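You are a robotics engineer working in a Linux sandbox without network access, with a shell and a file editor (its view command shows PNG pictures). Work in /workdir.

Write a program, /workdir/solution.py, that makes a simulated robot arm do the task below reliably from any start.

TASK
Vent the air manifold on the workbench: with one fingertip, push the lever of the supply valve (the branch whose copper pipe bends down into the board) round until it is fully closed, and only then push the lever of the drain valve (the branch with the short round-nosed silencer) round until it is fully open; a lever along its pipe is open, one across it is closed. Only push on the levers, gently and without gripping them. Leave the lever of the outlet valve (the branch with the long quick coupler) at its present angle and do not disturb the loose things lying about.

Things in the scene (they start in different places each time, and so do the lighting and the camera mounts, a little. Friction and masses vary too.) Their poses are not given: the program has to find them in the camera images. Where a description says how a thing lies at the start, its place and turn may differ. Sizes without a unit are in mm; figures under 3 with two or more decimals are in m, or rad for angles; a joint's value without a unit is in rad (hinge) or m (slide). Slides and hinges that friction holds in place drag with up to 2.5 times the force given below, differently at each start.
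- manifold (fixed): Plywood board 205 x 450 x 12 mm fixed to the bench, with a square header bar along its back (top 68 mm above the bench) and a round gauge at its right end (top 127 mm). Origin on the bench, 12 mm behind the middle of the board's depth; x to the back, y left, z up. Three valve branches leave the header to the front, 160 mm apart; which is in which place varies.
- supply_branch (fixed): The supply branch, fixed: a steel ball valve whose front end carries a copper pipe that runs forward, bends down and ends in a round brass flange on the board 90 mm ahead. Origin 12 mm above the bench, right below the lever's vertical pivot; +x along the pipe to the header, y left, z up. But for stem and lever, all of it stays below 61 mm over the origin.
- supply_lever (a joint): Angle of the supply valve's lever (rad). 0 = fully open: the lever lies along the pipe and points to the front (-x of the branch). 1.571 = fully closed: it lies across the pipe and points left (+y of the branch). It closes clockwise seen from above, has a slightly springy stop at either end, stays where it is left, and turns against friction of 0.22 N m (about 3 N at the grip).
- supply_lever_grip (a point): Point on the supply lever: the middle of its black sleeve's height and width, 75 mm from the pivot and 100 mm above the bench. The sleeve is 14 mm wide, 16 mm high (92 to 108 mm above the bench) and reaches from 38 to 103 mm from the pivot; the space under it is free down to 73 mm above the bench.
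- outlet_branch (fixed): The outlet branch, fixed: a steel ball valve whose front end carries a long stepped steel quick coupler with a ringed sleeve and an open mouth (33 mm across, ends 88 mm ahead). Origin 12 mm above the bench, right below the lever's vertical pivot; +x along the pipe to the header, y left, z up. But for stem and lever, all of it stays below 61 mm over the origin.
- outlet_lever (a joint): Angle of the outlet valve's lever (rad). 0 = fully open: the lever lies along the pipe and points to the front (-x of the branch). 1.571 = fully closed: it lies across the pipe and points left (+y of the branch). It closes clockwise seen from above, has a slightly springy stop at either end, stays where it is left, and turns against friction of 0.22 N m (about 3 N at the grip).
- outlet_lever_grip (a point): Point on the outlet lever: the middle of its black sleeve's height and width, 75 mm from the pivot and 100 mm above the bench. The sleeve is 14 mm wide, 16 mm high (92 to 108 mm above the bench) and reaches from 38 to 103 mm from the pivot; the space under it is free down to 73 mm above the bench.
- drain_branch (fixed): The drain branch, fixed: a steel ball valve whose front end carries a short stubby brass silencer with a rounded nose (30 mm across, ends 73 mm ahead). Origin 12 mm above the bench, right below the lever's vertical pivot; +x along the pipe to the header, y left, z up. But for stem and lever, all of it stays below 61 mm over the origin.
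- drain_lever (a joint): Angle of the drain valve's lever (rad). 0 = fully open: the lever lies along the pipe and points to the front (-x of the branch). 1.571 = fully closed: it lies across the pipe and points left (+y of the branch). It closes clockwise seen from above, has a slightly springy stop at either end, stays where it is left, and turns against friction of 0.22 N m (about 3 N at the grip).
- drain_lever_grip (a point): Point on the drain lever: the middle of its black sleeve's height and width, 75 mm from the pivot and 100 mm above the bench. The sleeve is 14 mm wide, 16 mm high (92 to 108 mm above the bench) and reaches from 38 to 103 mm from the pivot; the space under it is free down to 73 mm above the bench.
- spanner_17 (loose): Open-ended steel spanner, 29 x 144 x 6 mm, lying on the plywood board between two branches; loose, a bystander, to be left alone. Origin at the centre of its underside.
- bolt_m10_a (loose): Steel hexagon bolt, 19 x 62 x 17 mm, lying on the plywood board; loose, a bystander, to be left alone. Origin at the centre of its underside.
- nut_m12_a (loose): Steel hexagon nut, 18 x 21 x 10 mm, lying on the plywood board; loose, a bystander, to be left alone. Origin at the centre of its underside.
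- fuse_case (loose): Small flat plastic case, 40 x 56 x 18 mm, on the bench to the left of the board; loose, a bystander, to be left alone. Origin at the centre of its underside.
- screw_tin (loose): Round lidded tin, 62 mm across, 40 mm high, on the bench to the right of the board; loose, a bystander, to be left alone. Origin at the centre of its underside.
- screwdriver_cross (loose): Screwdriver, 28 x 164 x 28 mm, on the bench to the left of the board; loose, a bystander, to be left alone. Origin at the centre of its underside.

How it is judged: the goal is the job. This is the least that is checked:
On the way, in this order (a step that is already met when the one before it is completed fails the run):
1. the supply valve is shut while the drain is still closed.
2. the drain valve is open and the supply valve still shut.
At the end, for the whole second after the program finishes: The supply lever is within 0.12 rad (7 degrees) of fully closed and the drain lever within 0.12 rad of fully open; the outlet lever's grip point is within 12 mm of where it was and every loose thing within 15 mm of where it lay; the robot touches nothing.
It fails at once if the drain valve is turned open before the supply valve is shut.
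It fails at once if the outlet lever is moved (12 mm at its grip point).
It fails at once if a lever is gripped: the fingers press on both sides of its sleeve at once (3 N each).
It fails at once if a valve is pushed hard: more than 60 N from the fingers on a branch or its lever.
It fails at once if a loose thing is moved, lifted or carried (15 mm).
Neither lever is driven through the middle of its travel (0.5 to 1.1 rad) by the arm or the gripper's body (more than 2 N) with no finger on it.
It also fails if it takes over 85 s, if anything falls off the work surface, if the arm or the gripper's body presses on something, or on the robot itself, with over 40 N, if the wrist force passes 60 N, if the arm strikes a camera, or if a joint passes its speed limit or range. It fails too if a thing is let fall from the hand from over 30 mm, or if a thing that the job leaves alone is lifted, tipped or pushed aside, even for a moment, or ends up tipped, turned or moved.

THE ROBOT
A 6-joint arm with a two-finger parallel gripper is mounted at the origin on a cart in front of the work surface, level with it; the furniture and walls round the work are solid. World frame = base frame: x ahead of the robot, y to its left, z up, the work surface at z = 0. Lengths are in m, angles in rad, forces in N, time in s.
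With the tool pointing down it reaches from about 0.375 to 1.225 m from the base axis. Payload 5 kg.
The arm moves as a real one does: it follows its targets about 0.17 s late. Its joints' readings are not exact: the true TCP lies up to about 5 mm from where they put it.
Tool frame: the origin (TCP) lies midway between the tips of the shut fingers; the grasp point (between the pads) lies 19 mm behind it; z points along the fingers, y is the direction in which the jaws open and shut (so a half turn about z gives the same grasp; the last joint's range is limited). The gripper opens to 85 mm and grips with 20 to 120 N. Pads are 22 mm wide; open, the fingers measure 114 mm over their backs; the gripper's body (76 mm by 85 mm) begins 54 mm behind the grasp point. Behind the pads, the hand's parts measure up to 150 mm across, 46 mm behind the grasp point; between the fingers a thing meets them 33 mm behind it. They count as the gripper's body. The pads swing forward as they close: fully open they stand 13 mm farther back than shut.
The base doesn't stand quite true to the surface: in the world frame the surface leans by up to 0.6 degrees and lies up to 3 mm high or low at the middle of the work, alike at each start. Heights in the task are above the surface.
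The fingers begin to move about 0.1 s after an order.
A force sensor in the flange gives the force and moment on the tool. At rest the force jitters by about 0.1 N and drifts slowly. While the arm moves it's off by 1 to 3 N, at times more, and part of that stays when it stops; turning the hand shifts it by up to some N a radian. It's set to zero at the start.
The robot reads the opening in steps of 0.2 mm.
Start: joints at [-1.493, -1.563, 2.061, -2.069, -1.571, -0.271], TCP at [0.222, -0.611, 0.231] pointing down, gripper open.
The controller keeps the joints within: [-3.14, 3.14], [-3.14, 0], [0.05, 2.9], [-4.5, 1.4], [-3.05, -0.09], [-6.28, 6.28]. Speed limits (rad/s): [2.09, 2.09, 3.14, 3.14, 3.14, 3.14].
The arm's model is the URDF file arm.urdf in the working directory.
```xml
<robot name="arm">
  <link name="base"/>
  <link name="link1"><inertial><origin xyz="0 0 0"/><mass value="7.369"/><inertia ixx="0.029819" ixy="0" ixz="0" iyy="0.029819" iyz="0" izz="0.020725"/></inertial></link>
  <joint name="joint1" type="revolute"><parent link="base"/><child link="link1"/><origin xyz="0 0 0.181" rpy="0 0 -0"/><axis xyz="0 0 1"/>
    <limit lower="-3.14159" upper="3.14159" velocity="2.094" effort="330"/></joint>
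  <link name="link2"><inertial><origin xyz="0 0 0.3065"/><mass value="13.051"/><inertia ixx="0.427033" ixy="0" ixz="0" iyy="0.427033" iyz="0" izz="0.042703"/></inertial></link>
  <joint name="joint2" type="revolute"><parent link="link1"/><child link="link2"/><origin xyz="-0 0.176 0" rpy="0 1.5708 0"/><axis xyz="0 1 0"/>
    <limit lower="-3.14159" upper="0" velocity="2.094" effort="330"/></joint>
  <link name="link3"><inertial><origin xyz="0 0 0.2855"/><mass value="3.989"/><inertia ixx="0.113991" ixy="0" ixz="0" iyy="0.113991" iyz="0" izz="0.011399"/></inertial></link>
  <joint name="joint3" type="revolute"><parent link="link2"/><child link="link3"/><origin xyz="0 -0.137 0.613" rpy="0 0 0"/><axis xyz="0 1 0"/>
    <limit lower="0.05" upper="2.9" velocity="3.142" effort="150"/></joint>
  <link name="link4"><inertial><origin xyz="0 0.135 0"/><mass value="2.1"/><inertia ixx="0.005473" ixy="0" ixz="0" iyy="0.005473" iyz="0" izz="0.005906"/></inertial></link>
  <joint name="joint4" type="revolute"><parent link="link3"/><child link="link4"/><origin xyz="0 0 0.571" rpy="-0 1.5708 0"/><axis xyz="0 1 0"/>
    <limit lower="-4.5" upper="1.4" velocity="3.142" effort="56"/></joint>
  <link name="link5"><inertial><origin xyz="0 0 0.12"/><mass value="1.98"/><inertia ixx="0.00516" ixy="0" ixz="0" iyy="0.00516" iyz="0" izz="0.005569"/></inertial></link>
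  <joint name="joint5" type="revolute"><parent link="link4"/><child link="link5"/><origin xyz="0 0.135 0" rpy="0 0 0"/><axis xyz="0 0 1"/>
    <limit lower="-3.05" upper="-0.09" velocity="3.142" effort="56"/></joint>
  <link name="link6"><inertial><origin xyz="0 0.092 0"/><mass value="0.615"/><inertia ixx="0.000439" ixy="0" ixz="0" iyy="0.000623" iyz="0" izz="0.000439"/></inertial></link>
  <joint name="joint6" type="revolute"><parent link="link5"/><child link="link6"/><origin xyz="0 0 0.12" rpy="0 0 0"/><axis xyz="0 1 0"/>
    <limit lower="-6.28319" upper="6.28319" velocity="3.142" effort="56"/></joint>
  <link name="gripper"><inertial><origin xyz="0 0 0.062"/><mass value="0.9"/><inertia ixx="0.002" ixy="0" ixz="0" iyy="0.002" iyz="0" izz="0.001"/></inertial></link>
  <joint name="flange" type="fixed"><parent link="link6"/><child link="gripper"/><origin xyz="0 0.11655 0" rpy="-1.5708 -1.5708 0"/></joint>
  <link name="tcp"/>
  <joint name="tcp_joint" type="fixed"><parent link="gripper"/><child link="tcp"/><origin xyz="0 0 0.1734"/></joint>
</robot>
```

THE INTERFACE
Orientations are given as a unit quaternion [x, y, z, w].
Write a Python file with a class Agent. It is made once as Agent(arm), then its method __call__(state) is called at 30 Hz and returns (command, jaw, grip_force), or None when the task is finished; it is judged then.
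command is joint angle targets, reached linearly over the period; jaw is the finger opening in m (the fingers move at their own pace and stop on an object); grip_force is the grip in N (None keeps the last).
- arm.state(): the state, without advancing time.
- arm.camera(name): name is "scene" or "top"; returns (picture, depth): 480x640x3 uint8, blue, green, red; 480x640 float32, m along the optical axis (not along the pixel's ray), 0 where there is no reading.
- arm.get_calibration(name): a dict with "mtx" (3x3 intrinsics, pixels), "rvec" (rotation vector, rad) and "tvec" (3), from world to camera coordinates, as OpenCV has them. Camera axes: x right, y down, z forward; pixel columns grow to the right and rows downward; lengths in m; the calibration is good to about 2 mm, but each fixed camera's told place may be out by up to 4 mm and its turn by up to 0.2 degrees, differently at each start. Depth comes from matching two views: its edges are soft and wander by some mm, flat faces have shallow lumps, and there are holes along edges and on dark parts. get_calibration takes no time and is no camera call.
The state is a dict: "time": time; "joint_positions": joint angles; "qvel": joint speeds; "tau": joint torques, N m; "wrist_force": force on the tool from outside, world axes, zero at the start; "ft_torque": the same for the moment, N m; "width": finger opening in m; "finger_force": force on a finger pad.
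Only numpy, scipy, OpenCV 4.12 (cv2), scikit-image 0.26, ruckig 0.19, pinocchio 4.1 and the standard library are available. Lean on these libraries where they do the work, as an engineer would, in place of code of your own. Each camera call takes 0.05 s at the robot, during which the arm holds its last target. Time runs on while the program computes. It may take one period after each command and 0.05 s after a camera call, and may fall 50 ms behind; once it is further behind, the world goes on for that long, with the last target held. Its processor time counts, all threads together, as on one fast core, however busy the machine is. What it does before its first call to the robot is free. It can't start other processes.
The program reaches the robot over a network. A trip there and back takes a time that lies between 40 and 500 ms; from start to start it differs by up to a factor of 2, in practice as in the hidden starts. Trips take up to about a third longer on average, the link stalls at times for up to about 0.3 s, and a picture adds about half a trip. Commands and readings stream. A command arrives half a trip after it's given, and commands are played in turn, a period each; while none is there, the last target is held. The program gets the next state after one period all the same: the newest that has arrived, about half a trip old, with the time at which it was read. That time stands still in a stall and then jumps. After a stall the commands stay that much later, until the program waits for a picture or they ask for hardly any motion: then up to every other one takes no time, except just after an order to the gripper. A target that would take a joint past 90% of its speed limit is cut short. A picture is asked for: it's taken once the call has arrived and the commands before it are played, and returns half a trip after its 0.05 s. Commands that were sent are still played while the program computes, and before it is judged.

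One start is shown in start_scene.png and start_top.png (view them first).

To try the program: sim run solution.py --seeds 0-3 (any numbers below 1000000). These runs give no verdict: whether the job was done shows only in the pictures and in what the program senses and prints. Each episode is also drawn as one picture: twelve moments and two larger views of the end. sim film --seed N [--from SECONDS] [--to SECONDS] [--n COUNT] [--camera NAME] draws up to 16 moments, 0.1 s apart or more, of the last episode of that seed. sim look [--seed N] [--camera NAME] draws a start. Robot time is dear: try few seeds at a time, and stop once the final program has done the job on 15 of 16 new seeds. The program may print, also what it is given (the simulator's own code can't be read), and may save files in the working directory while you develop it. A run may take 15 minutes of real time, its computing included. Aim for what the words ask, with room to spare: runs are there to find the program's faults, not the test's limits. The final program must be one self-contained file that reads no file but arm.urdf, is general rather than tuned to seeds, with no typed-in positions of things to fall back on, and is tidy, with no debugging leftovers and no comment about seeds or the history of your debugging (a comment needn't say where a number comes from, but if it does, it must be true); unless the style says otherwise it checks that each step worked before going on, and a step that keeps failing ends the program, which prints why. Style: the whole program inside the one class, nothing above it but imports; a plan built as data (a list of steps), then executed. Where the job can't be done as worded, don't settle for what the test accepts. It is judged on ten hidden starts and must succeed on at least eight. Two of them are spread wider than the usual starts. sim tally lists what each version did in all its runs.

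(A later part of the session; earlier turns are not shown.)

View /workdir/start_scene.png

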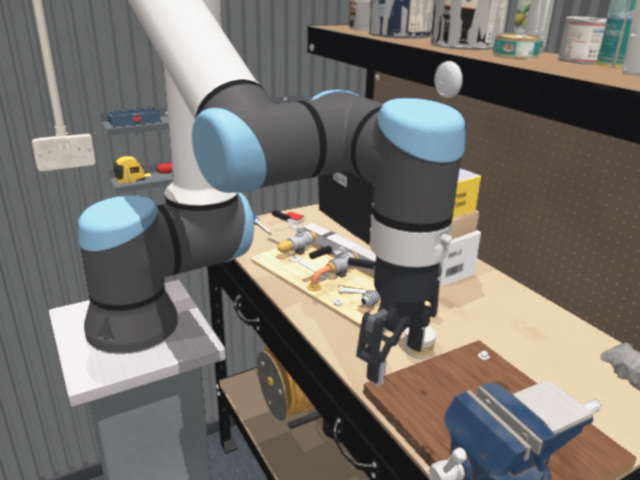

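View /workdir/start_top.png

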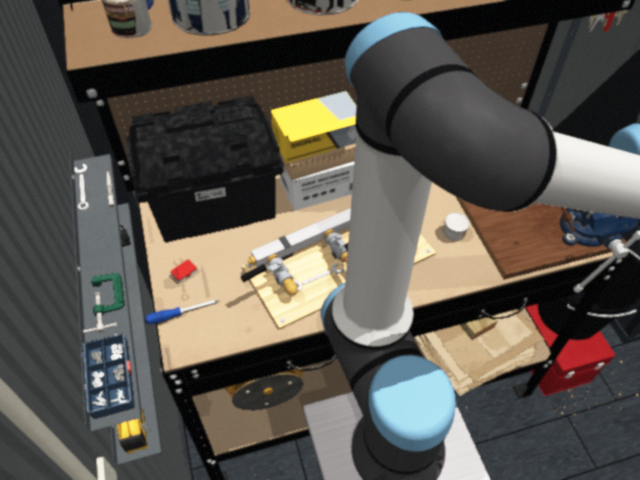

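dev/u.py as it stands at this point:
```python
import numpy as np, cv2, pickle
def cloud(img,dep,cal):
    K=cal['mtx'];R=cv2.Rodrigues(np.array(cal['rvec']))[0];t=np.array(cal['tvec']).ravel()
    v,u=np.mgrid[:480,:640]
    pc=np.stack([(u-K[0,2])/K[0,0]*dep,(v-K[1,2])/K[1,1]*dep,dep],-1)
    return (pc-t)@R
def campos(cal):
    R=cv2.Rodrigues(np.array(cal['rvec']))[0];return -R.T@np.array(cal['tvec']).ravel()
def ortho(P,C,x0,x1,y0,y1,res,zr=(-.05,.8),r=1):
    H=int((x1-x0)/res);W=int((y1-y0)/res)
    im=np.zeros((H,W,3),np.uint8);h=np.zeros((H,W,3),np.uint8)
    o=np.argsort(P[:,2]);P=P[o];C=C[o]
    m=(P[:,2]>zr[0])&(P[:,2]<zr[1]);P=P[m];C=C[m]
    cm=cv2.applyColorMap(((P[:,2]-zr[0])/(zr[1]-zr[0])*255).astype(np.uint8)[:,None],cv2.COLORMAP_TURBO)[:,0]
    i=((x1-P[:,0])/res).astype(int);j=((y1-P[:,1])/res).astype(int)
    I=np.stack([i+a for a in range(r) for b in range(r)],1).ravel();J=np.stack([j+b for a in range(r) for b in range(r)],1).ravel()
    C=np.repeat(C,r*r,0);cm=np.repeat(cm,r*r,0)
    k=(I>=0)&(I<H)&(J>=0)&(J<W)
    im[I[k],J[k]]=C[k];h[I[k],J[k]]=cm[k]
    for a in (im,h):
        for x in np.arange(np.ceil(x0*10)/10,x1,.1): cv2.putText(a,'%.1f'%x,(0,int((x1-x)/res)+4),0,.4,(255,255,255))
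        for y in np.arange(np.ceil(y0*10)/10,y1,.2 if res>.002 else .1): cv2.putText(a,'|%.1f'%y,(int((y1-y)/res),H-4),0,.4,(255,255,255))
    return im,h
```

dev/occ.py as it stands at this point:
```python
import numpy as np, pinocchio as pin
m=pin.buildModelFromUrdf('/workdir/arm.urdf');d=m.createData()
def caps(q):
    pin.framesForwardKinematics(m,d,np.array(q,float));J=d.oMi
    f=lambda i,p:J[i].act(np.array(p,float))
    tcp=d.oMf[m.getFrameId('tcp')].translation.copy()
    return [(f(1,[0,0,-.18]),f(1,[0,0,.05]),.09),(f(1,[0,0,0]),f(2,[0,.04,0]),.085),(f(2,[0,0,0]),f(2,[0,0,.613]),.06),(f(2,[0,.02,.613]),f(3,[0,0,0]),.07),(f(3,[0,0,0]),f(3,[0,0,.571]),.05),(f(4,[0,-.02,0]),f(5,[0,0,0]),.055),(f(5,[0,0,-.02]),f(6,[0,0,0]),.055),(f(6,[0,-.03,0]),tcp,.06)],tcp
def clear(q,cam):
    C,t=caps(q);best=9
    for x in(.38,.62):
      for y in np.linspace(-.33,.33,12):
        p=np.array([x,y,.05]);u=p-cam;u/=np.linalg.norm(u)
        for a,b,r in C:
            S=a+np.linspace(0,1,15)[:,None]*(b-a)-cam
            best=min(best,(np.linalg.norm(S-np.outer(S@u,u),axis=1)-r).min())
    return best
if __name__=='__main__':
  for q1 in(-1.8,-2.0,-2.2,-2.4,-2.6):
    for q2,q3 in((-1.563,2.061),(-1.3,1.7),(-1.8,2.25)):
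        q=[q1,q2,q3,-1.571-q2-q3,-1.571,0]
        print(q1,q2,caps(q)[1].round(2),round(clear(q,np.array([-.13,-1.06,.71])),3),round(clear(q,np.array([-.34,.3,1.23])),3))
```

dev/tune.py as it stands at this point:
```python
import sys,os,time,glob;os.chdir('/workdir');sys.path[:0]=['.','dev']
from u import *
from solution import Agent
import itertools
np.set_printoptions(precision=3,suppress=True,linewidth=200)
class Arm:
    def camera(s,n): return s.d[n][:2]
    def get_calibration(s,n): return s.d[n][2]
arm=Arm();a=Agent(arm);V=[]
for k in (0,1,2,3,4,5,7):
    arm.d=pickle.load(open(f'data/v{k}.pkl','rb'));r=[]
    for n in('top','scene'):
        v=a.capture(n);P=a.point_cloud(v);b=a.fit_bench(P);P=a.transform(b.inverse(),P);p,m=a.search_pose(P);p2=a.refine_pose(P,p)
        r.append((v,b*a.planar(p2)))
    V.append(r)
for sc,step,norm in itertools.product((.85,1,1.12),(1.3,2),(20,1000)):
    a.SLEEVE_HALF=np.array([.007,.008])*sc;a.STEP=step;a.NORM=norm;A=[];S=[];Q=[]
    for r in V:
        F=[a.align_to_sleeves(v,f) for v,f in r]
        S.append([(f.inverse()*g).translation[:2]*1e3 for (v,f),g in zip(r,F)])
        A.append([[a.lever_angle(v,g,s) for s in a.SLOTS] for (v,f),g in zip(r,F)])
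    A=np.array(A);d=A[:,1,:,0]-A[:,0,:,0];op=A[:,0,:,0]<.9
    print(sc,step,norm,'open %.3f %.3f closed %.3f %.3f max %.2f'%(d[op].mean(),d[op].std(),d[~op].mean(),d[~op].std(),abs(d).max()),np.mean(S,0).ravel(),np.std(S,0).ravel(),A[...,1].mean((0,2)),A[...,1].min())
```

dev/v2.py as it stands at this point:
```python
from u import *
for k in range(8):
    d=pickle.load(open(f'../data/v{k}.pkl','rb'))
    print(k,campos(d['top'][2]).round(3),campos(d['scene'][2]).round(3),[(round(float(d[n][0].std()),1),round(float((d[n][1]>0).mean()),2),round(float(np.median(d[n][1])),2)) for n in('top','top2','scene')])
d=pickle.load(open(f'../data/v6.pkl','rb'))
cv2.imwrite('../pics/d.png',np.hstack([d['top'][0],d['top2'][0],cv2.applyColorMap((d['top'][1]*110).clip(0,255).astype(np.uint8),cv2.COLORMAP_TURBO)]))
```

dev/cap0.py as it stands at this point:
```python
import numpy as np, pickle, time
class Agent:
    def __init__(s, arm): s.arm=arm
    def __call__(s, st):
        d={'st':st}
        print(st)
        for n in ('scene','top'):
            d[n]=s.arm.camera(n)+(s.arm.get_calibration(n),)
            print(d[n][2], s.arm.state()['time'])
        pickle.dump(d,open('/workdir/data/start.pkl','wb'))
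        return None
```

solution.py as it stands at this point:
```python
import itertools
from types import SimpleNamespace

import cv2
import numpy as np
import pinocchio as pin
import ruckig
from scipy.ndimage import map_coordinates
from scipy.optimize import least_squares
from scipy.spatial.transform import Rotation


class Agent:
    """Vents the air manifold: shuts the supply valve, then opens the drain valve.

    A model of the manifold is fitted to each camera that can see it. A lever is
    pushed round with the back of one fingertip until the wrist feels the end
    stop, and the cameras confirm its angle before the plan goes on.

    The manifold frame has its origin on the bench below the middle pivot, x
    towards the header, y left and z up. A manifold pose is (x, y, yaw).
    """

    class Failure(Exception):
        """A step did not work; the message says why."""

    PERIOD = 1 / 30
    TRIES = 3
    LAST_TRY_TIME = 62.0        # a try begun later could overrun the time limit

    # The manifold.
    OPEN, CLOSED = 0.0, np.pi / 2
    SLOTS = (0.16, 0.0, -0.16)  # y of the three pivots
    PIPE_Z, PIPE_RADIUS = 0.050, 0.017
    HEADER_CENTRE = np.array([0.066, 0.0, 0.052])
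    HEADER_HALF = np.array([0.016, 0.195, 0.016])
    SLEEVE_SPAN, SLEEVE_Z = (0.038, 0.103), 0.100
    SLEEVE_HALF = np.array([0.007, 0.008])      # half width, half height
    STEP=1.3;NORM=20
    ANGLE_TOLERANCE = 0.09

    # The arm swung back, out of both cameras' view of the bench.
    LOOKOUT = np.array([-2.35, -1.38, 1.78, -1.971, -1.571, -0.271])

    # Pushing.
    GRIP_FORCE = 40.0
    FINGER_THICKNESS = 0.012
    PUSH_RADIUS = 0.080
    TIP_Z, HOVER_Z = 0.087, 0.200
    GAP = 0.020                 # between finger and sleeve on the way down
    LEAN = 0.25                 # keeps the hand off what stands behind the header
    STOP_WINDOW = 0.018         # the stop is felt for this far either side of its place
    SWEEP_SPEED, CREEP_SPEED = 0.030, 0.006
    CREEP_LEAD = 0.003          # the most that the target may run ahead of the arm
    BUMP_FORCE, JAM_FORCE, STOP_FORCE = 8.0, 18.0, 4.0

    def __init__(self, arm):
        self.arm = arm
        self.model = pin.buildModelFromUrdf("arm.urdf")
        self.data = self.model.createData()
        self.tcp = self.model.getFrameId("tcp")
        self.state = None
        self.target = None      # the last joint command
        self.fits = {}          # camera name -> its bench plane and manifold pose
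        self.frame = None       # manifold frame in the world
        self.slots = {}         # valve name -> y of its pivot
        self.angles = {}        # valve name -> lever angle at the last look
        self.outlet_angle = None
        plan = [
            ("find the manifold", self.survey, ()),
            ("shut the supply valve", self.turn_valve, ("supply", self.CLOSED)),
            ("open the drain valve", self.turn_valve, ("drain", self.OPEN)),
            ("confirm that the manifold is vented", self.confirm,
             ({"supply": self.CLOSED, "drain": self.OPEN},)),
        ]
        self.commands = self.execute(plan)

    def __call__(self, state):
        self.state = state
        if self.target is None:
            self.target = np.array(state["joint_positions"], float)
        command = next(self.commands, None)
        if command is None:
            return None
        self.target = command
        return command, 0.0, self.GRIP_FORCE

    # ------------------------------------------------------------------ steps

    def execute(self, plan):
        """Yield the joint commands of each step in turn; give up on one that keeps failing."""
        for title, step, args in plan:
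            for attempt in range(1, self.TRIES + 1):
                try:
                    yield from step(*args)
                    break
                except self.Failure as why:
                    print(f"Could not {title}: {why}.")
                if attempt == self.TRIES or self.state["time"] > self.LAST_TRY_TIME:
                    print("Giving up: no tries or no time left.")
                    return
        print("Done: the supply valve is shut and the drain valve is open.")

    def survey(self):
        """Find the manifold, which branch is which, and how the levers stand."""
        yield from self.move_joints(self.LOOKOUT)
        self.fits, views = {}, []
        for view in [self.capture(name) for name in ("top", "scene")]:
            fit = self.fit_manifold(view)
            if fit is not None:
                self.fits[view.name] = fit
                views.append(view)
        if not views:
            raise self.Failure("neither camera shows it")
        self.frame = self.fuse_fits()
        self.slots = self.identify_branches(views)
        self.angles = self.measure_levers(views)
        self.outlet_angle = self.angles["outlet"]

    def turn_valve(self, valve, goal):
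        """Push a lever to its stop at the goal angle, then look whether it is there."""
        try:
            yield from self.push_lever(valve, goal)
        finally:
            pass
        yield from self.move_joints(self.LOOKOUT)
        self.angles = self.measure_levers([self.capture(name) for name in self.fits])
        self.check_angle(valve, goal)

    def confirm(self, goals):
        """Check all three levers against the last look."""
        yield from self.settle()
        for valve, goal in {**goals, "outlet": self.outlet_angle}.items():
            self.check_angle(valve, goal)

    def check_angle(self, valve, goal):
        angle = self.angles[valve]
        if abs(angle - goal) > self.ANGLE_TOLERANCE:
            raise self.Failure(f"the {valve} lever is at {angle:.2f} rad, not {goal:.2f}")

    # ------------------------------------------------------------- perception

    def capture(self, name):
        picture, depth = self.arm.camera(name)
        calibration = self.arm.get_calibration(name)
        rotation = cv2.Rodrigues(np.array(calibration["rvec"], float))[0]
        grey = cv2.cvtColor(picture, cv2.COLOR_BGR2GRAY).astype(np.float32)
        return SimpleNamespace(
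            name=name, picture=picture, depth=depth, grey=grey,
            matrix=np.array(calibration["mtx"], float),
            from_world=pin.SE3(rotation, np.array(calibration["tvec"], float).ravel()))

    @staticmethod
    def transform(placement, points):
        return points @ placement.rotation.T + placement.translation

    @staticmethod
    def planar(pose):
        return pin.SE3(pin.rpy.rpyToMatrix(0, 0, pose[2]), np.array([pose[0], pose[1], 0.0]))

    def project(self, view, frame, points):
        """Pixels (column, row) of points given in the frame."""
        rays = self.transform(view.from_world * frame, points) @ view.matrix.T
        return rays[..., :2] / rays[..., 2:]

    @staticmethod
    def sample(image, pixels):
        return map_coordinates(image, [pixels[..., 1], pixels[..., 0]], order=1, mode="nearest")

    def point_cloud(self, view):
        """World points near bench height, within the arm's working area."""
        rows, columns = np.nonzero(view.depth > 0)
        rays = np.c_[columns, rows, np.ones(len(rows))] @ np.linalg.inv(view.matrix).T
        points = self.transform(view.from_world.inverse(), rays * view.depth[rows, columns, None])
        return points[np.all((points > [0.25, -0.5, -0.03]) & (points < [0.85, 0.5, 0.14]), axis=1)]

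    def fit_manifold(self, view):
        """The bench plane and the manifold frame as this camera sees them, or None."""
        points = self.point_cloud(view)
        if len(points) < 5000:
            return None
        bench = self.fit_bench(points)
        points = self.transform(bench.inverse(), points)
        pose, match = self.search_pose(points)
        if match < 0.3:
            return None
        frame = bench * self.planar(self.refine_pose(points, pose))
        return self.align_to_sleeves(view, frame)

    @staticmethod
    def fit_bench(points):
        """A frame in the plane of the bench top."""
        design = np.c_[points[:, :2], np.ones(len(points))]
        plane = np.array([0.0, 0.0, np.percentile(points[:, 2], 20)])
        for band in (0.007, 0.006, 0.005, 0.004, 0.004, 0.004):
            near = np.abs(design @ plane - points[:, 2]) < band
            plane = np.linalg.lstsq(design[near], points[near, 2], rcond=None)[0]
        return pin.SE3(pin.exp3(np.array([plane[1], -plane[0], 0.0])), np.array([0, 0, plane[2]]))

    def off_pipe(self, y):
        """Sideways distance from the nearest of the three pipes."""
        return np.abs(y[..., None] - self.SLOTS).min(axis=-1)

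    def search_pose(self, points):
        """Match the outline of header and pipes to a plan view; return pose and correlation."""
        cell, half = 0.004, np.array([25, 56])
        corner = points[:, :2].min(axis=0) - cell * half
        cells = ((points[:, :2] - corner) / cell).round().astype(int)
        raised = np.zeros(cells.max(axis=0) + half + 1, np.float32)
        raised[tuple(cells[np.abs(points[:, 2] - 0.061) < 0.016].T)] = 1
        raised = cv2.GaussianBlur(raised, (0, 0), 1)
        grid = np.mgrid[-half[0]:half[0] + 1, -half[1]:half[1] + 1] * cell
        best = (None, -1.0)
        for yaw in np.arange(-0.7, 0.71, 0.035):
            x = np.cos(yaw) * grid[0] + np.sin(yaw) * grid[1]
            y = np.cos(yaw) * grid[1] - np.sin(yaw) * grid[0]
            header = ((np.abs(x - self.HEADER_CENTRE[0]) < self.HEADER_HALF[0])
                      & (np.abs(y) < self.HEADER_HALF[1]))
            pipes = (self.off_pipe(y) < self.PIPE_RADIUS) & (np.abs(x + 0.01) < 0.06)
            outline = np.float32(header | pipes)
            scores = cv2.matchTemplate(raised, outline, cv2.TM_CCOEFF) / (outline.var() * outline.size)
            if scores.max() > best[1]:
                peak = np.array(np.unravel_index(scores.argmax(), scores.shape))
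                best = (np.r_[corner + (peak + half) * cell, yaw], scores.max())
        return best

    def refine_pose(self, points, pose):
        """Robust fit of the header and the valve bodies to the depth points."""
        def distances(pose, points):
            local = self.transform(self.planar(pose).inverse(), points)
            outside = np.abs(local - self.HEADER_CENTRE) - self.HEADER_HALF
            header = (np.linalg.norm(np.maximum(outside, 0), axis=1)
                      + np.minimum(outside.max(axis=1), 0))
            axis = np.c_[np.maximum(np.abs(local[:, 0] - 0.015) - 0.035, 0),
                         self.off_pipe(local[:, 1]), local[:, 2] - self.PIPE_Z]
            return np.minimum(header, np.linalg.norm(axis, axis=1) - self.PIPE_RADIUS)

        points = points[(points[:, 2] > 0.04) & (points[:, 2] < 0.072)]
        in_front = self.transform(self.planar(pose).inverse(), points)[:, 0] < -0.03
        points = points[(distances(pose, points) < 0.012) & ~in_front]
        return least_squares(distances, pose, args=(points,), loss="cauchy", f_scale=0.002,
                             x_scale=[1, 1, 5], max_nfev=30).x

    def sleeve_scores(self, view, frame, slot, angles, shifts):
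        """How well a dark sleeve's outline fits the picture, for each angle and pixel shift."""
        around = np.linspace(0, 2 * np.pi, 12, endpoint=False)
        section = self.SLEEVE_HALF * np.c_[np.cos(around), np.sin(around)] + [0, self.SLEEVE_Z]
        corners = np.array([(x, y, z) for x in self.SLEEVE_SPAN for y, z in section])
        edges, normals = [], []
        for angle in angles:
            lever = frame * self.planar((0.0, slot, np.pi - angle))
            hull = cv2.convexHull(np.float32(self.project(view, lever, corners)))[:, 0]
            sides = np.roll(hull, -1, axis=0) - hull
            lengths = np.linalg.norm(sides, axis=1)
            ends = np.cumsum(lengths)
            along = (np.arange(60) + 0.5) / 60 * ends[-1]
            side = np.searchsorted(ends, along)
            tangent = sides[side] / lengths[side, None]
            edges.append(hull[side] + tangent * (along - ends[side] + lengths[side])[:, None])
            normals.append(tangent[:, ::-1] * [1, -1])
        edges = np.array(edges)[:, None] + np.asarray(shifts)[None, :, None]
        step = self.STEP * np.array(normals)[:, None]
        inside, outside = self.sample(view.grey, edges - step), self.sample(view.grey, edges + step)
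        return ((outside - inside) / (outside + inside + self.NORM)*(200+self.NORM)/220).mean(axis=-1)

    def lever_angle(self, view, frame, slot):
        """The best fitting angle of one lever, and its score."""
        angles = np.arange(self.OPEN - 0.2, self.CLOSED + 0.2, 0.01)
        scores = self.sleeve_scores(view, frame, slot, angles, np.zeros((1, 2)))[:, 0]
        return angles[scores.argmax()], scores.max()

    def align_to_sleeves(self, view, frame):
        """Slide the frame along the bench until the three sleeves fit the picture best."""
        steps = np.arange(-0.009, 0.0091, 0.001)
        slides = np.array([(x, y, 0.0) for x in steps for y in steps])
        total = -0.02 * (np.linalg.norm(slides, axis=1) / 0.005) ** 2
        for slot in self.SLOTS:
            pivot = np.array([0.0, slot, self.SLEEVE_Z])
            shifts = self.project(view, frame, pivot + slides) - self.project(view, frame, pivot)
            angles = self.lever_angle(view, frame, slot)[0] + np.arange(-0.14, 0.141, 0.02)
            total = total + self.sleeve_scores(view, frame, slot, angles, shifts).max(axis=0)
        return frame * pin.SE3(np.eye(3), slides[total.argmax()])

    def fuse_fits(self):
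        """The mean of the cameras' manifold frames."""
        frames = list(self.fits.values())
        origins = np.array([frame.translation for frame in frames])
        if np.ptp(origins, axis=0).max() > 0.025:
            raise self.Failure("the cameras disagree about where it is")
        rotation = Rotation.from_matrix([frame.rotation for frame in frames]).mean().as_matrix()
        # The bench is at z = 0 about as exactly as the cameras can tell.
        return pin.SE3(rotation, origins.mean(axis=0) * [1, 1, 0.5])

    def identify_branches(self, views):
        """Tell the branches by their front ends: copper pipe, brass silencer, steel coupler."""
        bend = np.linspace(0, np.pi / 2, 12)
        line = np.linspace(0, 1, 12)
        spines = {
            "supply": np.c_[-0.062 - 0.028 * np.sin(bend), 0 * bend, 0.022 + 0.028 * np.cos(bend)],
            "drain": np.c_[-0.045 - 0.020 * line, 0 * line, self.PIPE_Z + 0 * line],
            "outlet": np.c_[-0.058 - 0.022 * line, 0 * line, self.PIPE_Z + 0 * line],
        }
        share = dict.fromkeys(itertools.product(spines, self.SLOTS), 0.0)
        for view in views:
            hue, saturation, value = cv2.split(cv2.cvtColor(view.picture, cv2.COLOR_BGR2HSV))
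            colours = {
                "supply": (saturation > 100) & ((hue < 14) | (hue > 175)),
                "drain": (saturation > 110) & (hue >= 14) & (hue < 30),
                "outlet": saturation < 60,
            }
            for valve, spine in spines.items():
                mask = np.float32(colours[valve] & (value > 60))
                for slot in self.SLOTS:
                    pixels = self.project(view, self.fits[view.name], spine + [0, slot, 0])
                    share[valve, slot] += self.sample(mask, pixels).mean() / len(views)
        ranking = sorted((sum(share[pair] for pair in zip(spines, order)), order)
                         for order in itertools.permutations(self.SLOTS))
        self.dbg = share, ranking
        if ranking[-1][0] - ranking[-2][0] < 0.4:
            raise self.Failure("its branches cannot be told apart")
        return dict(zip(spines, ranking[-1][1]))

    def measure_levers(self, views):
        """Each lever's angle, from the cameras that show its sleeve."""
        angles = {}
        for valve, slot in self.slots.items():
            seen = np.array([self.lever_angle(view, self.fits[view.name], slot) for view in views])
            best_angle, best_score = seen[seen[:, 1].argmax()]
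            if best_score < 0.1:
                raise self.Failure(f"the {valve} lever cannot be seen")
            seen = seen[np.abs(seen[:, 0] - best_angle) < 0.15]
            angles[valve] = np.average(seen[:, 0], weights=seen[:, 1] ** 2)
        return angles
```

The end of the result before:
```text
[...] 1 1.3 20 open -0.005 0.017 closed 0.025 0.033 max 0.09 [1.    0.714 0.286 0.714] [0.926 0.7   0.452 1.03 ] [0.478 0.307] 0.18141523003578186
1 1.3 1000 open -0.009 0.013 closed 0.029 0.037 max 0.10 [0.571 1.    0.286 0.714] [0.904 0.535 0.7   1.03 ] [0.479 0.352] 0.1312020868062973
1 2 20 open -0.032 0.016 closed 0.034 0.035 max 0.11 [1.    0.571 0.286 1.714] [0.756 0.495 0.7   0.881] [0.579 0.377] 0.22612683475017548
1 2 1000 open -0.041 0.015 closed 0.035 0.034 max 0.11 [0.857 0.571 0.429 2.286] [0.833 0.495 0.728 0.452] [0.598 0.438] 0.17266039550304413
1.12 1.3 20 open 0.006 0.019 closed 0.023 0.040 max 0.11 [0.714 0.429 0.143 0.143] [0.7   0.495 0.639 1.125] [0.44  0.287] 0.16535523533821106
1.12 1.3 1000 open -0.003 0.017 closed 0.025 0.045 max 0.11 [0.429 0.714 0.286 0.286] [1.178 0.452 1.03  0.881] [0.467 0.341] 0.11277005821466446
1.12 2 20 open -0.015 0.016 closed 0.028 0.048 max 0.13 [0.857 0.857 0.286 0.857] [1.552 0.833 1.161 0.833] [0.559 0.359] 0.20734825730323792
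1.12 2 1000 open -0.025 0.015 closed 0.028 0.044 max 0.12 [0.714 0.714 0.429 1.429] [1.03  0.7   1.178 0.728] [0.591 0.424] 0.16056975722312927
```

```bash
cd /workdir; python - <<'E'
s=open('solution.py').read()
s=s.replace("\n    STEP=1.3;NORM=20","").replace("self.STEP * np","1.3 * np").replace("(outside + inside + self.NORM)*(200+self.NORM)/220)","(outside + inside + 20))")
i=s.index("    def align_to_sleeves");j=s.index("    def fuse_fits")
s=s[:i]+'''    def align_to_sleeves(self, view, frame):
        """Nudge the frame along the bench until the three sleeves fit the picture best."""
        cell, half = 0.001, 8
        slides = np.mgrid[-half:half + 1, -half:half + 1, :1].reshape(3, -1).T * cell
        nudges = np.mgrid[-5:5.1:0.5, -5:5.1:0.5, -30:31:3].reshape(3, -1).T / 1000
        total = -0.02 * np.sum((nudges / [0.004, 0.004, 0.02]) ** 2, axis=1)
        for slot in self.SLOTS:
            pivot = np.array([0.0, slot, self.SLEEVE_Z])
            shifts = self.project(view, frame, pivot + slides) - self.project(view, frame, pivot)
            angles = self.lever_angle(view, frame, slot)[0] + np.arange(-0.14, 0.141, 0.02)
            table = self.sleeve_scores(view, frame, slot, angles, shifts).max(axis=0)
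            moved = np.c_[nudges[:, 1], nudges[:, 0] - slot * nudges[:, 2]]
            total += self.sample(table.reshape(2 * half + 1, -1), moved / cell + half)
        return frame * self.planar(nudges[total.argmax()])

'''+s[j:]
s=s.replace("HEADER_CENTRE = np.array([0.066,","HEADER_CENTRE = np.array([0.0655,")
open('solution.py','w').write(s)
E
sed -i 's/itertools.product((.85,1,1.12),(1.3,2),(20,1000))/[(1,0,0)]/' dev/tune.py; echo 'print(A[...,0].reshape(-1,6))' >> dev/tune.py; python dev/tune.py
```

```text
1 0 0 open -0.001 0.011 closed 0.016 0.021 max 0.06 [0.214 1.    0.214 0.429] [0.7   0.535 0.589 0.562] [0.478 0.307] 0.17391571402549744
[[ 0.54  0.04  1.53  0.54  0.04  1.55]
 [ 0.5   1.52  0.03  0.5   1.52  0.04]
 [ 1.55  0.09  0.78  1.58  0.08  0.78]
 [ 1.53  1.29  0.12  1.59  1.31  0.13]
 [ 0.09  1.5   0.7   0.1   1.5   0.72]
 [ 1.51  0.01  0.05  1.52 -0.01  0.05]
 [ 1.53  0.08  0.39  1.52  0.06  0.38]]
```

```bash
cd /workdir; python - <<'E'
s=open('solution.py').read()
i=s.index("    def turn_valve");j=s.index("    def confirm")
s=s[:i]+'''    def turn_valve(self, valve, goal):
        """Push a lever to its stop at the goal angle, then look whether it is there."""
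        outcome = yield from self.push_lever(valve, goal)
        yield from self.move_joints(self.LOOKOUT)
        self.angles = self.measure_levers([self.capture(name) for name in self.fits])
        print(f"The {valve} lever: {outcome}; seen at {self.angles[valve]:.2f} rad.")
        self.check_angle(valve, goal)

'''+s[j:]
s=s.replace('''    # ------------------------------------------------------------- perception
''','''    # ---------------------------------------------------------------- pushing

    def push_lever(self, valve, goal):
        """Come down beside a lever, push it round and withdraw; return how the push ended."""
        sense = 1 if goal == self.CLOSED else -1
        first = self.angles[valve] - sense * self.GAP / self.PUSH_RADIUS
        stop = sense * (goal - first) * self.PUSH_RADIUS

        def pose(travel, height=self.TIP_Z):
            angle = first + sense * travel / self.PUSH_RADIUS
            return self.finger_pose(self.slots[valve], sense, angle, height)

        hover = pose(0.0, self.HOVER_Z)
        yield from self.move_joints(self.inverse_kinematics(hover, self.posture(hover)))
        rest = yield from self.force_at_rest()

        def force():
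            return self.state["wrist_force"] - rest

        height = yield from self.follow(
            lambda z: pose(0.0, z), self.HOVER_Z, self.TIP_Z, self.DESCENT_SPEED,
            lambda: np.linalg.norm(force()) > self.BUMP_FORCE)
        travel, outcome = 0.0, "the finger met something on the way down"
        if np.isclose(height, self.TIP_Z):
            travel = yield from self.follow(
                pose, 0.0, max(stop - self.STOP_WINDOW, 0.0), self.SWEEP_SPEED,
                lambda: np.linalg.norm(force()) > self.JAM_FORCE)
            outcome = "it jammed on the way"
            if travel > stop - self.STOP_WINDOW - 1e-6:
                travel = yield from self.creep(pose, travel, stop + self.STOP_WINDOW, force)
                felt = travel < stop + self.STOP_WINDOW
                outcome = "pushed to its stop" if felt else "no stop was felt"
            travel = yield from self.follow(pose, travel, max(travel - self.BACK_OFF, 0.0),
                                            self.DESCENT_SPEED)
        yield from self.follow(lambda z: pose(travel, z), height, self.HOVER_Z, self.LIFT_SPEED)
        return outcome

    def finger_pose(self, slot, sense, angle, height):
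        """Tool pose with the back of one shut finger against a lever that stands at the angle.

        Sense is 1 for closing and -1 for opening. Behind a closed lever the hand leans
        towards the robot, away from whatever stands behind the header.
        """
        along = np.array([-np.cos(angle), np.sin(angle), 0.0])
        across = np.array([np.sin(angle), np.cos(angle), 0.0])
        lean = self.LEAN * np.clip((angle - 1.1) / 0.6, 0, 1) if sense < 0 else 0.0
        tip = (self.PUSH_RADIUS * along
               - sense * (self.SLEEVE_HALF[0] + self.FINGER_THICKNESS) * across
               + [np.tan(lean) * (self.SLEEVE_Z - self.TIP_Z), slot, height])
        rotation = pin.rpy.rpyToMatrix(0, -lean, 0) @ np.column_stack([along, across, [0, 0, -1]])
        return self.frame * pin.SE3(rotation, tip)

    def creep(self, path, travel, limit, force):
        """Push on slowly until the force rises above the lever's drag; return the travel.

        The target is never more than a little ahead of the last reading, which
        bounds the force on the stop however late the readings are.
        """
        pushes = []
        while travel < limit:
            goal = path(travel).translation
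            direction = path(travel + 1e-4).translation - goal
            direction /= np.linalg.norm(direction)
            lead = (goal - self.tool_pose(self.state["joint_positions"]).translation) @ direction
            pushes.append(-force() @ direction)
            drag = np.median(pushes[:10])
            if np.mean(pushes[-2:]) > max(drag + self.STOP_RISE, self.STOP_FORCE):
                break
            if lead < self.CREEP_LEAD:
                travel += self.CREEP_SPEED * self.PERIOD
            elif len(pushes) * self.PERIOD > self.CREEP_TIME:
                break
            yield self.inverse_kinematics(path(travel), self.target)
        return travel

    def force_at_rest(self):
        readings = []
        for _ in range(5):
            readings.append(self.state["wrist_force"])
            yield self.target
        return np.mean(readings, axis=0)

    # ----------------------------------------------------------------- motion

    def tool_pose(self, joints):
        pin.framesForwardKinematics(self.model, self.data, np.asarray(joints, float))
        return self.data.oMf[self.tcp].copy()

    def posture(self, pose):
        """Elbow-up joint angles roughly at a downward tool pose, to start the solver from."""
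        joints = np.array([0.0, -1.85, 2.4, -0.55 - np.pi / 2, -np.pi / 2, 0.0])
        known = self.tool_pose(joints)
        (x, y, _), (known_x, known_y, _) = pose.translation, known.translation
        joints[0] = np.arctan2(y, x) - np.arctan2(known_y, known_x)
        joints[5] = pin.log3(self.tool_pose(joints).rotation.T @ pose.rotation)[2]
        return joints

    def inverse_kinematics(self, pose, joints):
        for _ in range(50):
            error = pin.log6(self.tool_pose(joints).actInv(pose)).vector
            if np.linalg.norm(error) < 1e-6:
                return joints
            jacobian = pin.computeFrameJacobian(self.model, self.data, joints, self.tcp)
            step = np.linalg.lstsq(jacobian, error, rcond=1e-4)[0]
            joints = joints + step / max(1.0, np.abs(step).max() / 0.3)
        raise self.Failure("the lever is out of reach")

    def profile(self, start, end, speed, acceleration):
        """A smooth move from rest to rest, one position for each period."""
        count = len(start)
        request, trajectory = ruckig.InputParameter(count), ruckig.Trajectory(count)
        request.current_position, request.target_position = list(start), list(end)
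        request.max_velocity = [speed] * count
        request.max_acceleration = [acceleration] * count
        request.max_jerk = [5 * acceleration] * count
        ruckig.Ruckig(count).calculate(request, trajectory)
        for time in np.arange(self.PERIOD, trajectory.duration, self.PERIOD):
            yield np.array(trajectory.at_time(time)[0])
        yield np.array(end, float)

    def move_joints(self, joints):
        yield from self.profile(self.target, joints, self.JOINT_SPEED, self.JOINT_ACCELERATION)
        yield from self.settle()

    def follow(self, path, start, end, speed, blocked=lambda: False):
        """Move the tool along path(s) until the end or until blocked; return the last s."""
        reached = start
        for (s,) in self.profile([start], [end], speed, self.TOOL_ACCELERATION):
            if blocked():
                break
            reached = s
            yield self.inverse_kinematics(path(s), self.target)
        return reached

    def settle(self):
        """Hold the target until the readings show that the arm has arrived."""
        for _ in range(round(3.0 / self.PERIOD)):
            if np.abs(self.state["joint_positions"] - self.target).max() < 0.003:
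                return
            yield self.target
        raise self.Failure("the arm does not reach its target")

    # ------------------------------------------------------------- perception
''')
i=s.index("    # Pushing.");j=s.index("    def __init__")
s=s[:i]+'''    JOINT_SPEED, JOINT_ACCELERATION, TOOL_ACCELERATION = 1.1, 2.0, 0.4

    # Pushing.
    GRIP_FORCE = 40.0
    FINGER_THICKNESS = 0.012
    PUSH_RADIUS = 0.080
    TIP_Z, HOVER_Z = 0.087, 0.200
    GAP = 0.020                 # between finger and sleeve on the way down
    BACK_OFF = 0.015            # from the lever before lifting
    LEAN = 0.25
    STOP_WINDOW = 0.018         # the stop is felt for this far either side of its place
    DESCENT_SPEED, LIFT_SPEED, SWEEP_SPEED, CREEP_SPEED = 0.05, 0.15, 0.03, 0.006
    CREEP_LEAD = 0.003          # the most that the target may run ahead of the arm
    CREEP_TIME = 10.0
    BUMP_FORCE, JAM_FORCE = 8.0, 18.0
    STOP_RISE, STOP_FORCE = 4.0, 9.0    # the stop: this far above the drag, and at least this

'''+s[j:]
s=s.replace("-0.271])\n\n    JOINT","-0.271])\n    JOINT")
open('solution.py','w').write(s)
E
cat > dev/clr.py <<'E'
import sys,os;os.chdir('/workdir');sys.path[:0]=['.','dev']
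from u import *
from occ import caps
from solution import Agent
import pinocchio as pin, itertools
from scipy.spatial import cKDTree
np.set_printoptions(precision=3,suppress=True,linewidth=200)
W=[]
for k in (0,1,4,7):
    d=pickle.load(open(f'data/v{k}.pkl','rb'))
    for n in('top','scene'):
        dep=d[n][1];ok=(cv2.dilate(dep,np.ones((3,3)))-cv2.erode(dep,np.ones((3,3)))<.025)&(dep>.3)
        P=cloud(*d[n])[ok];W.append(P[((P[:,0]>.24)|(P[:,1]>.3))&(P[:,2]>.135)])
W=np.vstack(W);T=cKDTree(W);print('vise top',W[(W[:,1]<-.45)&(W[:,0]<.6),2].max())
a=Agent(None)
def clear(q):
    C,t=caps(q);F=a.tool_pose(q);r=[]
    for p,e,rad in C[1:-1]: r.append(T.query(p+np.linspace(0,1,12)[:,None]*(e-p))[0].min()-rad)
    S=[((0,0,-z),.05) for z in(.1,.15,.2,.25)]+[((0,y,-z),.02) for y in(-.045,.045) for z in(.075,.1)]+[((0,0,0),.015)]
    r.append(min(T.query(F.act(np.array(p,float)))[0]-rad for p,rad in S))
    return min(r[:-1]),r[-1]
print(a.tool_pose(a.LOOKOUT).translation)
for pose in [(.53,.02,-.08),(.55,.05,-.1),(.46,-.09,-.3),(.47,-.05,.2)]:
  a.frame=a.planar(pose)
  for slot,sense in itertools.product(a.SLOTS,(1,-1)):
    A=np.linspace(-.25,1.75,20) if sense>0 else np.linspace(1.82,-.2,20)
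    h=a.finger_pose(slot,sense,A[0],.2);q=a.inverse_kinematics(h,a.posture(h));Q=list(np.linspace(a.LOOKOUT,q,25))
    for ang,z in [(A[0],z) for z in np.linspace(.2,.087,8)]+[(x,.087) for x in A]+[(A[-3],z) for z in np.linspace(.087,.2,8)]:
        q=a.inverse_kinematics(a.finger_pose(slot,sense,ang,z),q);Q.append(q)
    Q+=list(np.linspace(q,a.LOOKOUT,25));Q=np.array(Q);c=np.array([clear(q) for q in Q]);tz=np.array([a.tool_pose(q).translation[2] for q in Q])
    print(pose,slot,sense,c.min(0),c.argmin(0),'q3max %.2f'%Q[:,2].max(),'q6',Q[:,5].min().round(2),Q[:,5].max().round(2),'q2',Q[:,1].min().round(2),'zmin',min(tz[:25].min(),tz[-25:].min()).round(3))
E
python dev/clr.py
```

```text
vise top 0.16124817386399484
[-0.412 -0.665  0.271]
(0.53, 0.02, -0.08) 0.16 1 [-0.03 -0.02] [67 68] q3max 2.47 q6 -0.27 5.13 q2 -1.83 zmin 0.2
(0.53, 0.02, -0.08) 0.16 -1 [-0.025 -0.017] [17 18] q3max 2.46 q6 -3.23 -0.27 q2 -1.79 zmin 0.2
(0.53, 0.02, -0.08) 0.0 1 [0.034 0.041] [66 66] q3max 2.54 q6 -0.27 4.83 q2 -1.91 zmin 0.2
(0.53, 0.02, -0.08) 0.0 -1 [0.041 0.022] [19 30] q3max 2.54 q6 -3.59 -0.27 q2 -1.91 zmin 0.2
(0.53, 0.02, -0.08) -0.16 1 [0.081 0.089] [63 63] q3max 2.53 q6 -0.27 4.52 q2 -1.87 zmin 0.2
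(0.53, 0.02, -0.08) -0.16 -1 [0.089 0.078] [22 13] q3max 2.53 q6 -3.94 -0.27 q2 -1.91 zmin 0.2
(0.55, 0.05, -0.1) 0.16 1 [-0.053 -0.044] [68 68] q3max 2.42 q6 -0.27 5.19 q2 -1.77 zmin 0.2
(0.55, 0.05, -0.1) 0.16 -1 [-0.053 -0.038] [17 17] q3max 2.40 q6 -3.15 -0.27 q2 -1.72 zmin 0.2
(0.55, 0.05, -0.1) 0.0 1 [0.007 0.014] [66 66] q3max 2.51 q6 -0.27 4.92 q2 -1.87 zmin 0.2
(0.55, 0.05, -0.1) 0.0 -1 [0.014 0.001] [19 29] q3max 2.50 q6 -3.49 -0.27 q2 -1.85 zmin 0.2
(0.55, 0.05, -0.1) -0.16 1 [0.06  0.069] [64 64] q3max 2.52 q6 -0.27 4.61 q2 -1.86 zmin 0.2
(0.55, 0.05, -0.1) -0.16 -1 [0.069 0.064] [21 32] q3max 2.52 q6 -3.84 -0.27 q2 -1.89 zmin 0.2
(0.46, -0.09, -0.3) 0.16 1 [0.022 0.03 ] [66 66] q3max 2.57 q6 -0.27 5.13 q2 -1.97 zmin 0.2
(0.46, -0.09, -0.3) 0.16 -1 [0.029 0.032] [19 19] q3max 2.56 q6 -3.24 -0.27 q2 -1.92 zmin 0.2
(0.46, -0.09, -0.3) 0.0 1 [0.098 0.114] [23 64] q3max 2.64 q6 -0.27 4.8 q2 -2.06 zmin 0.2
(0.46, -0.09, -0.3) 0.0 -1 [0.114 0.095] [63 12] q3max 2.64 q6 -3.67 -0.27 q2 -2.06 zmin 0.2
(0.46, -0.09, -0.3) -0.16 1 [0.132 0.145] [24 71] q3max 2.62 q6 -0.27 4.45 q2 -1.99 zmin 0.2
(0.46, -0.09, -0.3) -0.16 -1 [0.086 0.113] [60 14] q3max 2.62 q6 -4.07 -0.27 q2 -2.05 zmin 0.2
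(0.47, -0.05, 0.2) 0.16 1 [0.084 0.087] [68 68] q3max 2.66 q6 -0.27 4.72 q2 -2.1 zmin 0.2
(0.47, -0.05, 0.2) 0.16 -1 [0.089 0.088] [17 18] q3max 2.66 q6 -3.78 -0.27 q2 -2.12 zmin 0.2
(0.47, -0.05, 0.2) 0.0 1 [0.124 0.13 ] [23 65] q3max 2.63 q6 -0.27 4.36 q2 -2.0 zmin 0.2
(0.47, -0.05, 0.2) 0.0 -1 [0.113 0.107] [63 12] q3max 2.63 q6 -4.16 -0.27 q2 -2.07 zmin 0.2
(0.47, -0.05, 0.2) -0.16 1 [0.122 0.118] [62 16] q3max 2.52 q6 -0.27 4.08 q2 -1.84 zmin 0.2
(0.47, -0.05, 0.2) -0.16 -1 [0.13  0.093] [23 13] q3max 2.53 q6 -4.4 -0.27 q2 -1.88 zmin 0.2
```

```bash
cd /workdir; python - <<'E'
s=open('solution.py').read()
s=s.replace('''        hover = pose(0.0, self.HOVER_Z)
        yield from self.move_joints(self.inverse_kinematics(hover, self.posture(hover)))
        rest''','''        hover = pose(0.0, self.HOVER_Z)
        gate = self.gate(hover)
        yield from self.move_joints(self.inverse_kinematics(gate, self.posture(gate)))
        yield from self.move_straight(hover)
        yield from self.settle()
        rest''')
s=s.replace('''self.HOVER_Z, self.LIFT_SPEED)
        return outcome
''','''self.HOVER_Z, self.FREE_SPEED)
        yield from self.move_straight(self.gate(self.tool_pose(self.target)))
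        return outcome

    def gate(self, pose):
        """The pose moved over the manifold's front right corner.

        The arm swings in and out through here: a swing straight to or from a lever
        would bulge into the things behind the manifold.
        """
        corner = np.array([-self.PUSH_RADIUS, min(self.SLOTS), self.HOVER_Z])
        return pin.SE3(pose.rotation, self.frame.act(corner))
''')
s=s.replace('''self.JOINT_ACCELERATION)
        yield from self.settle()
''','''self.JOINT_ACCELERATION)

    def move_straight(self, pose):
        """Carry the tool in a straight line to a pose that has its present rotation."""
        offset = self.tool_pose(self.target).translation - pose.translation
        length = max(np.linalg.norm(offset), 1e-6)
        yield from self.follow(
            lambda s: pin.SE3(pose.rotation, pose.translation + offset * s / length),
            length, 0.0, self.FREE_SPEED)
''')
s=s.replace('''        yield from self.move_joints(self.LOOKOUT)
''','''        yield from self.move_joints(self.LOOKOUT)
        yield from self.settle()
''')
s=s.replace("DESCENT_SPEED, LIFT_SPEED, SWEEP_SPEED, CREEP_SPEED = 0.05, 0.15, 0.03, 0.006","FREE_SPEED, DESCENT_SPEED, SWEEP_SPEED, CREEP_SPEED = 0.3, 0.05, 0.03, 0.006")
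s=s.replace("1.1, 2.0, 0.4","1.1, 2.0, 0.7").replace("LEAN = 0.25","LEAN = 0.35")
s=s.replace('''        rotation = pin.rpy.rpyToMatrix(0, -lean, 0) @ np.column_stack([along, across, [0, 0, -1]])
        return self.frame * pin.SE3(rotation, tip)''','''        upright = np.column_stack([-along, -across, [0, 0, -1]])
        return self.frame * pin.SE3(pin.rpy.rpyToMatrix(0, -lean, 0) @ upright, tip)''')
open('solution.py','w').write(s)
s=open('dev/clr.py').read()
s=s.replace("q=a.inverse_kinematics(h,a.posture(h));Q=list(np.linspace(a.LOOKOUT,q,25))","g=a.gate(h);q=a.inverse_kinematics(g,a.posture(g));Q=list(np.linspace(a.LOOKOUT,q,25))\n    a.target=q\n    for q in a.move_straight(h): a.target=q;Q.append(q)")
s=s.replace("    Q+=list(np.l","    a.target=q\n    for q in a.move_straight(a.gate(a.tool_pose(q))): a.target=q;Q.append(q)\n    Q+=list(np.l").replace("c.argmin(0)","c.argmin(0),len(Q)")
open('dev/clr.py','w').write(s)
E
python dev/clr.py
cat > dev/logtail.py <<'E'

import pickle, os
_Base=Agent
class Agent(_Base):
    def __init__(s,arm):
        s.log=[];s.pics=[];s.tag='';s.id=len([f for f in os.listdir('/workdir/data') if f.startswith('r')]);s.id='%d_%d'%(s.id,os.getpid());super().__init__(arm)
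    def capture(s,n):
        v=super().capture(n);s.pics.append((n,v.picture,v.depth,s.arm.get_calibration(n)));return v
    def creep(s,*a):
        s.tag='creep';r=yield from super().creep(*a);s.tag='';print('  creep end rel. predicted stop %.1f mm'%((r-a[2]+s.STOP_WINDOW)*1e3));return r
    def survey(s):
        yield from super().survey();print(' ',s.id,list(s.fits),s.frame.translation.round(3),'yaw %.2f'%pin.log3(s.frame.rotation)[2],s.slots,{k:round(float(v),2) for k,v in s.angles.items()})
    def __call__(s,st):
        r=super().__call__(st);s.log.append((st,s.target.copy(),s.tag))
        if r is None:
            print(' ',{k:round(float(v),2) for k,v in s.angles.items()})
            pickle.dump(dict(log=s.log,pics=s.pics,frame=s.frame.homogeneous,slots=s.slots),open('/workdir/data/r%s.pkl'%s.id,'wb'))
        return r
E
cat solution.py dev/logtail.py > dev/logged.py
```

```text
vise top 0.16124817386399484
[-0.412 -0.665  0.271]
(0.53, 0.02, -0.08) 0.16 1 [0.079 0.036] [108 100] 194 q3max 2.47 q6 -0.86 1.99 q2 -1.92 zmin 0.2
(0.53, 0.02, -0.08) 0.16 -1 [0.075 0.018] [24 90] 200 q3max 2.58 q6 -0.59 2.05 q2 -2.09 zmin 0.2
(0.53, 0.02, -0.08) 0.0 1 [0.089 0.048] [92 84] 162 q3max 2.54 q6 -0.86 1.69 q2 -1.92 zmin 0.2
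(0.53, 0.02, -0.08) 0.0 -1 [0.075 0.029] [24 76] 170 q3max 2.58 q6 -0.59 1.74 q2 -2.09 zmin 0.2
(0.53, 0.02, -0.08) -0.16 1 [0.102 0.107] [82 74] 138 q3max 2.53 q6 -0.92 1.38 q2 -1.9 zmin 0.2
(0.53, 0.02, -0.08) -0.16 -1 [0.075 0.095] [24 66] 138 q3max 2.58 q6 -0.8 1.41 q2 -2.09 zmin 0.2
(0.55, 0.05, -0.1) 0.16 1 [0.052 0.011] [108 100] 194 q3max 2.42 q6 -0.75 2.05 q2 -1.89 zmin 0.2
(0.55, 0.05, -0.1) 0.16 -1 [ 0.088 -0.006] [98 91] 200 q3max 2.58 q6 -0.49 2.11 q2 -2.06 zmin 0.2
(0.55, 0.05, -0.1) 0.0 1 [0.066 0.028] [92 84] 162 q3max 2.51 q6 -0.75 1.77 q2 -1.89 zmin 0.2
(0.55, 0.05, -0.1) 0.0 -1 [0.098 0.007] [23 75] 170 q3max 2.58 q6 -0.49 1.83 q2 -2.06 zmin 0.2
(0.55, 0.05, -0.1) -0.16 1 [0.085 0.086] [82 74] 138 q3max 2.52 q6 -0.82 1.47 q2 -1.88 zmin 0.2
(0.55, 0.05, -0.1) -0.16 -1 [0.098 0.071] [23 66] 138 q3max 2.58 q6 -0.7 1.51 q2 -2.06 zmin 0.2
(0.46, -0.09, -0.3) 0.16 1 [0.079 0.057] [ 39 100] 194 q3max 2.57 q6 -0.98 1.99 q2 -2.07 zmin 0.2
(0.46, -0.09, -0.3) 0.16 -1 [-0.017  0.04 ] [39 90] 200 q3max 2.64 q6 -0.71 2.05 q2 -2.28 zmin 0.2
(0.46, -0.09, -0.3) 0.0 1 [0.081 0.132] [39 84] 162 q3max 2.64 q6 -0.98 1.66 q2 -2.07 zmin 0.2
(0.46, -0.09, -0.3) 0.0 -1 [-0.002  0.129] [24 76] 170 q3max 2.64 q6 -0.71 1.7 q2 -2.28 zmin 0.2
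(0.46, -0.09, -0.3) -0.16 1 [0.097 0.179] [111  82] 138 q3max 2.62 q6 -1.04 1.3 q2 -2.04 zmin 0.2
(0.46, -0.09, -0.3) -0.16 -1 [-0.002  0.195] [ 24 122] 138 q3max 2.66 q6 -0.92 1.32 q2 -2.28 zmin 0.2
(0.47, -0.05, 0.2) 0.16 1 [0.121 0.132] [45 15] 194 q3max 2.66 q6 -1.31 1.58 q2 -2.1 zmin 0.2
(0.47, -0.05, 0.2) 0.16 -1 [0.068 0.132] [ 45 184] 200 q3max 2.67 q6 -1.04 1.61 q2 -2.13 zmin 0.2
(0.47, -0.05, 0.2) 0.0 1 [0.124 0.132] [49 15] 162 q3max 2.63 q6 -1.31 1.22 q2 -2.0 zmin 0.2
(0.47, -0.05, 0.2) 0.0 -1 [0.092 0.117] [43 76] 170 q3max 2.68 q6 -1.04 1.23 q2 -2.07 zmin 0.2
(0.47, -0.05, 0.2) -0.16 1 [0.124 0.132] [82 15] 138 q3max 2.52 q6 -1.33 0.93 q2 -1.86 zmin 0.2
(0.47, -0.05, 0.2) -0.16 -1 [0.132 0.132] [ 31 122] 138 q3max 2.58 q6 -1.26 0.93 q2 -1.99 zmin 0.2
```

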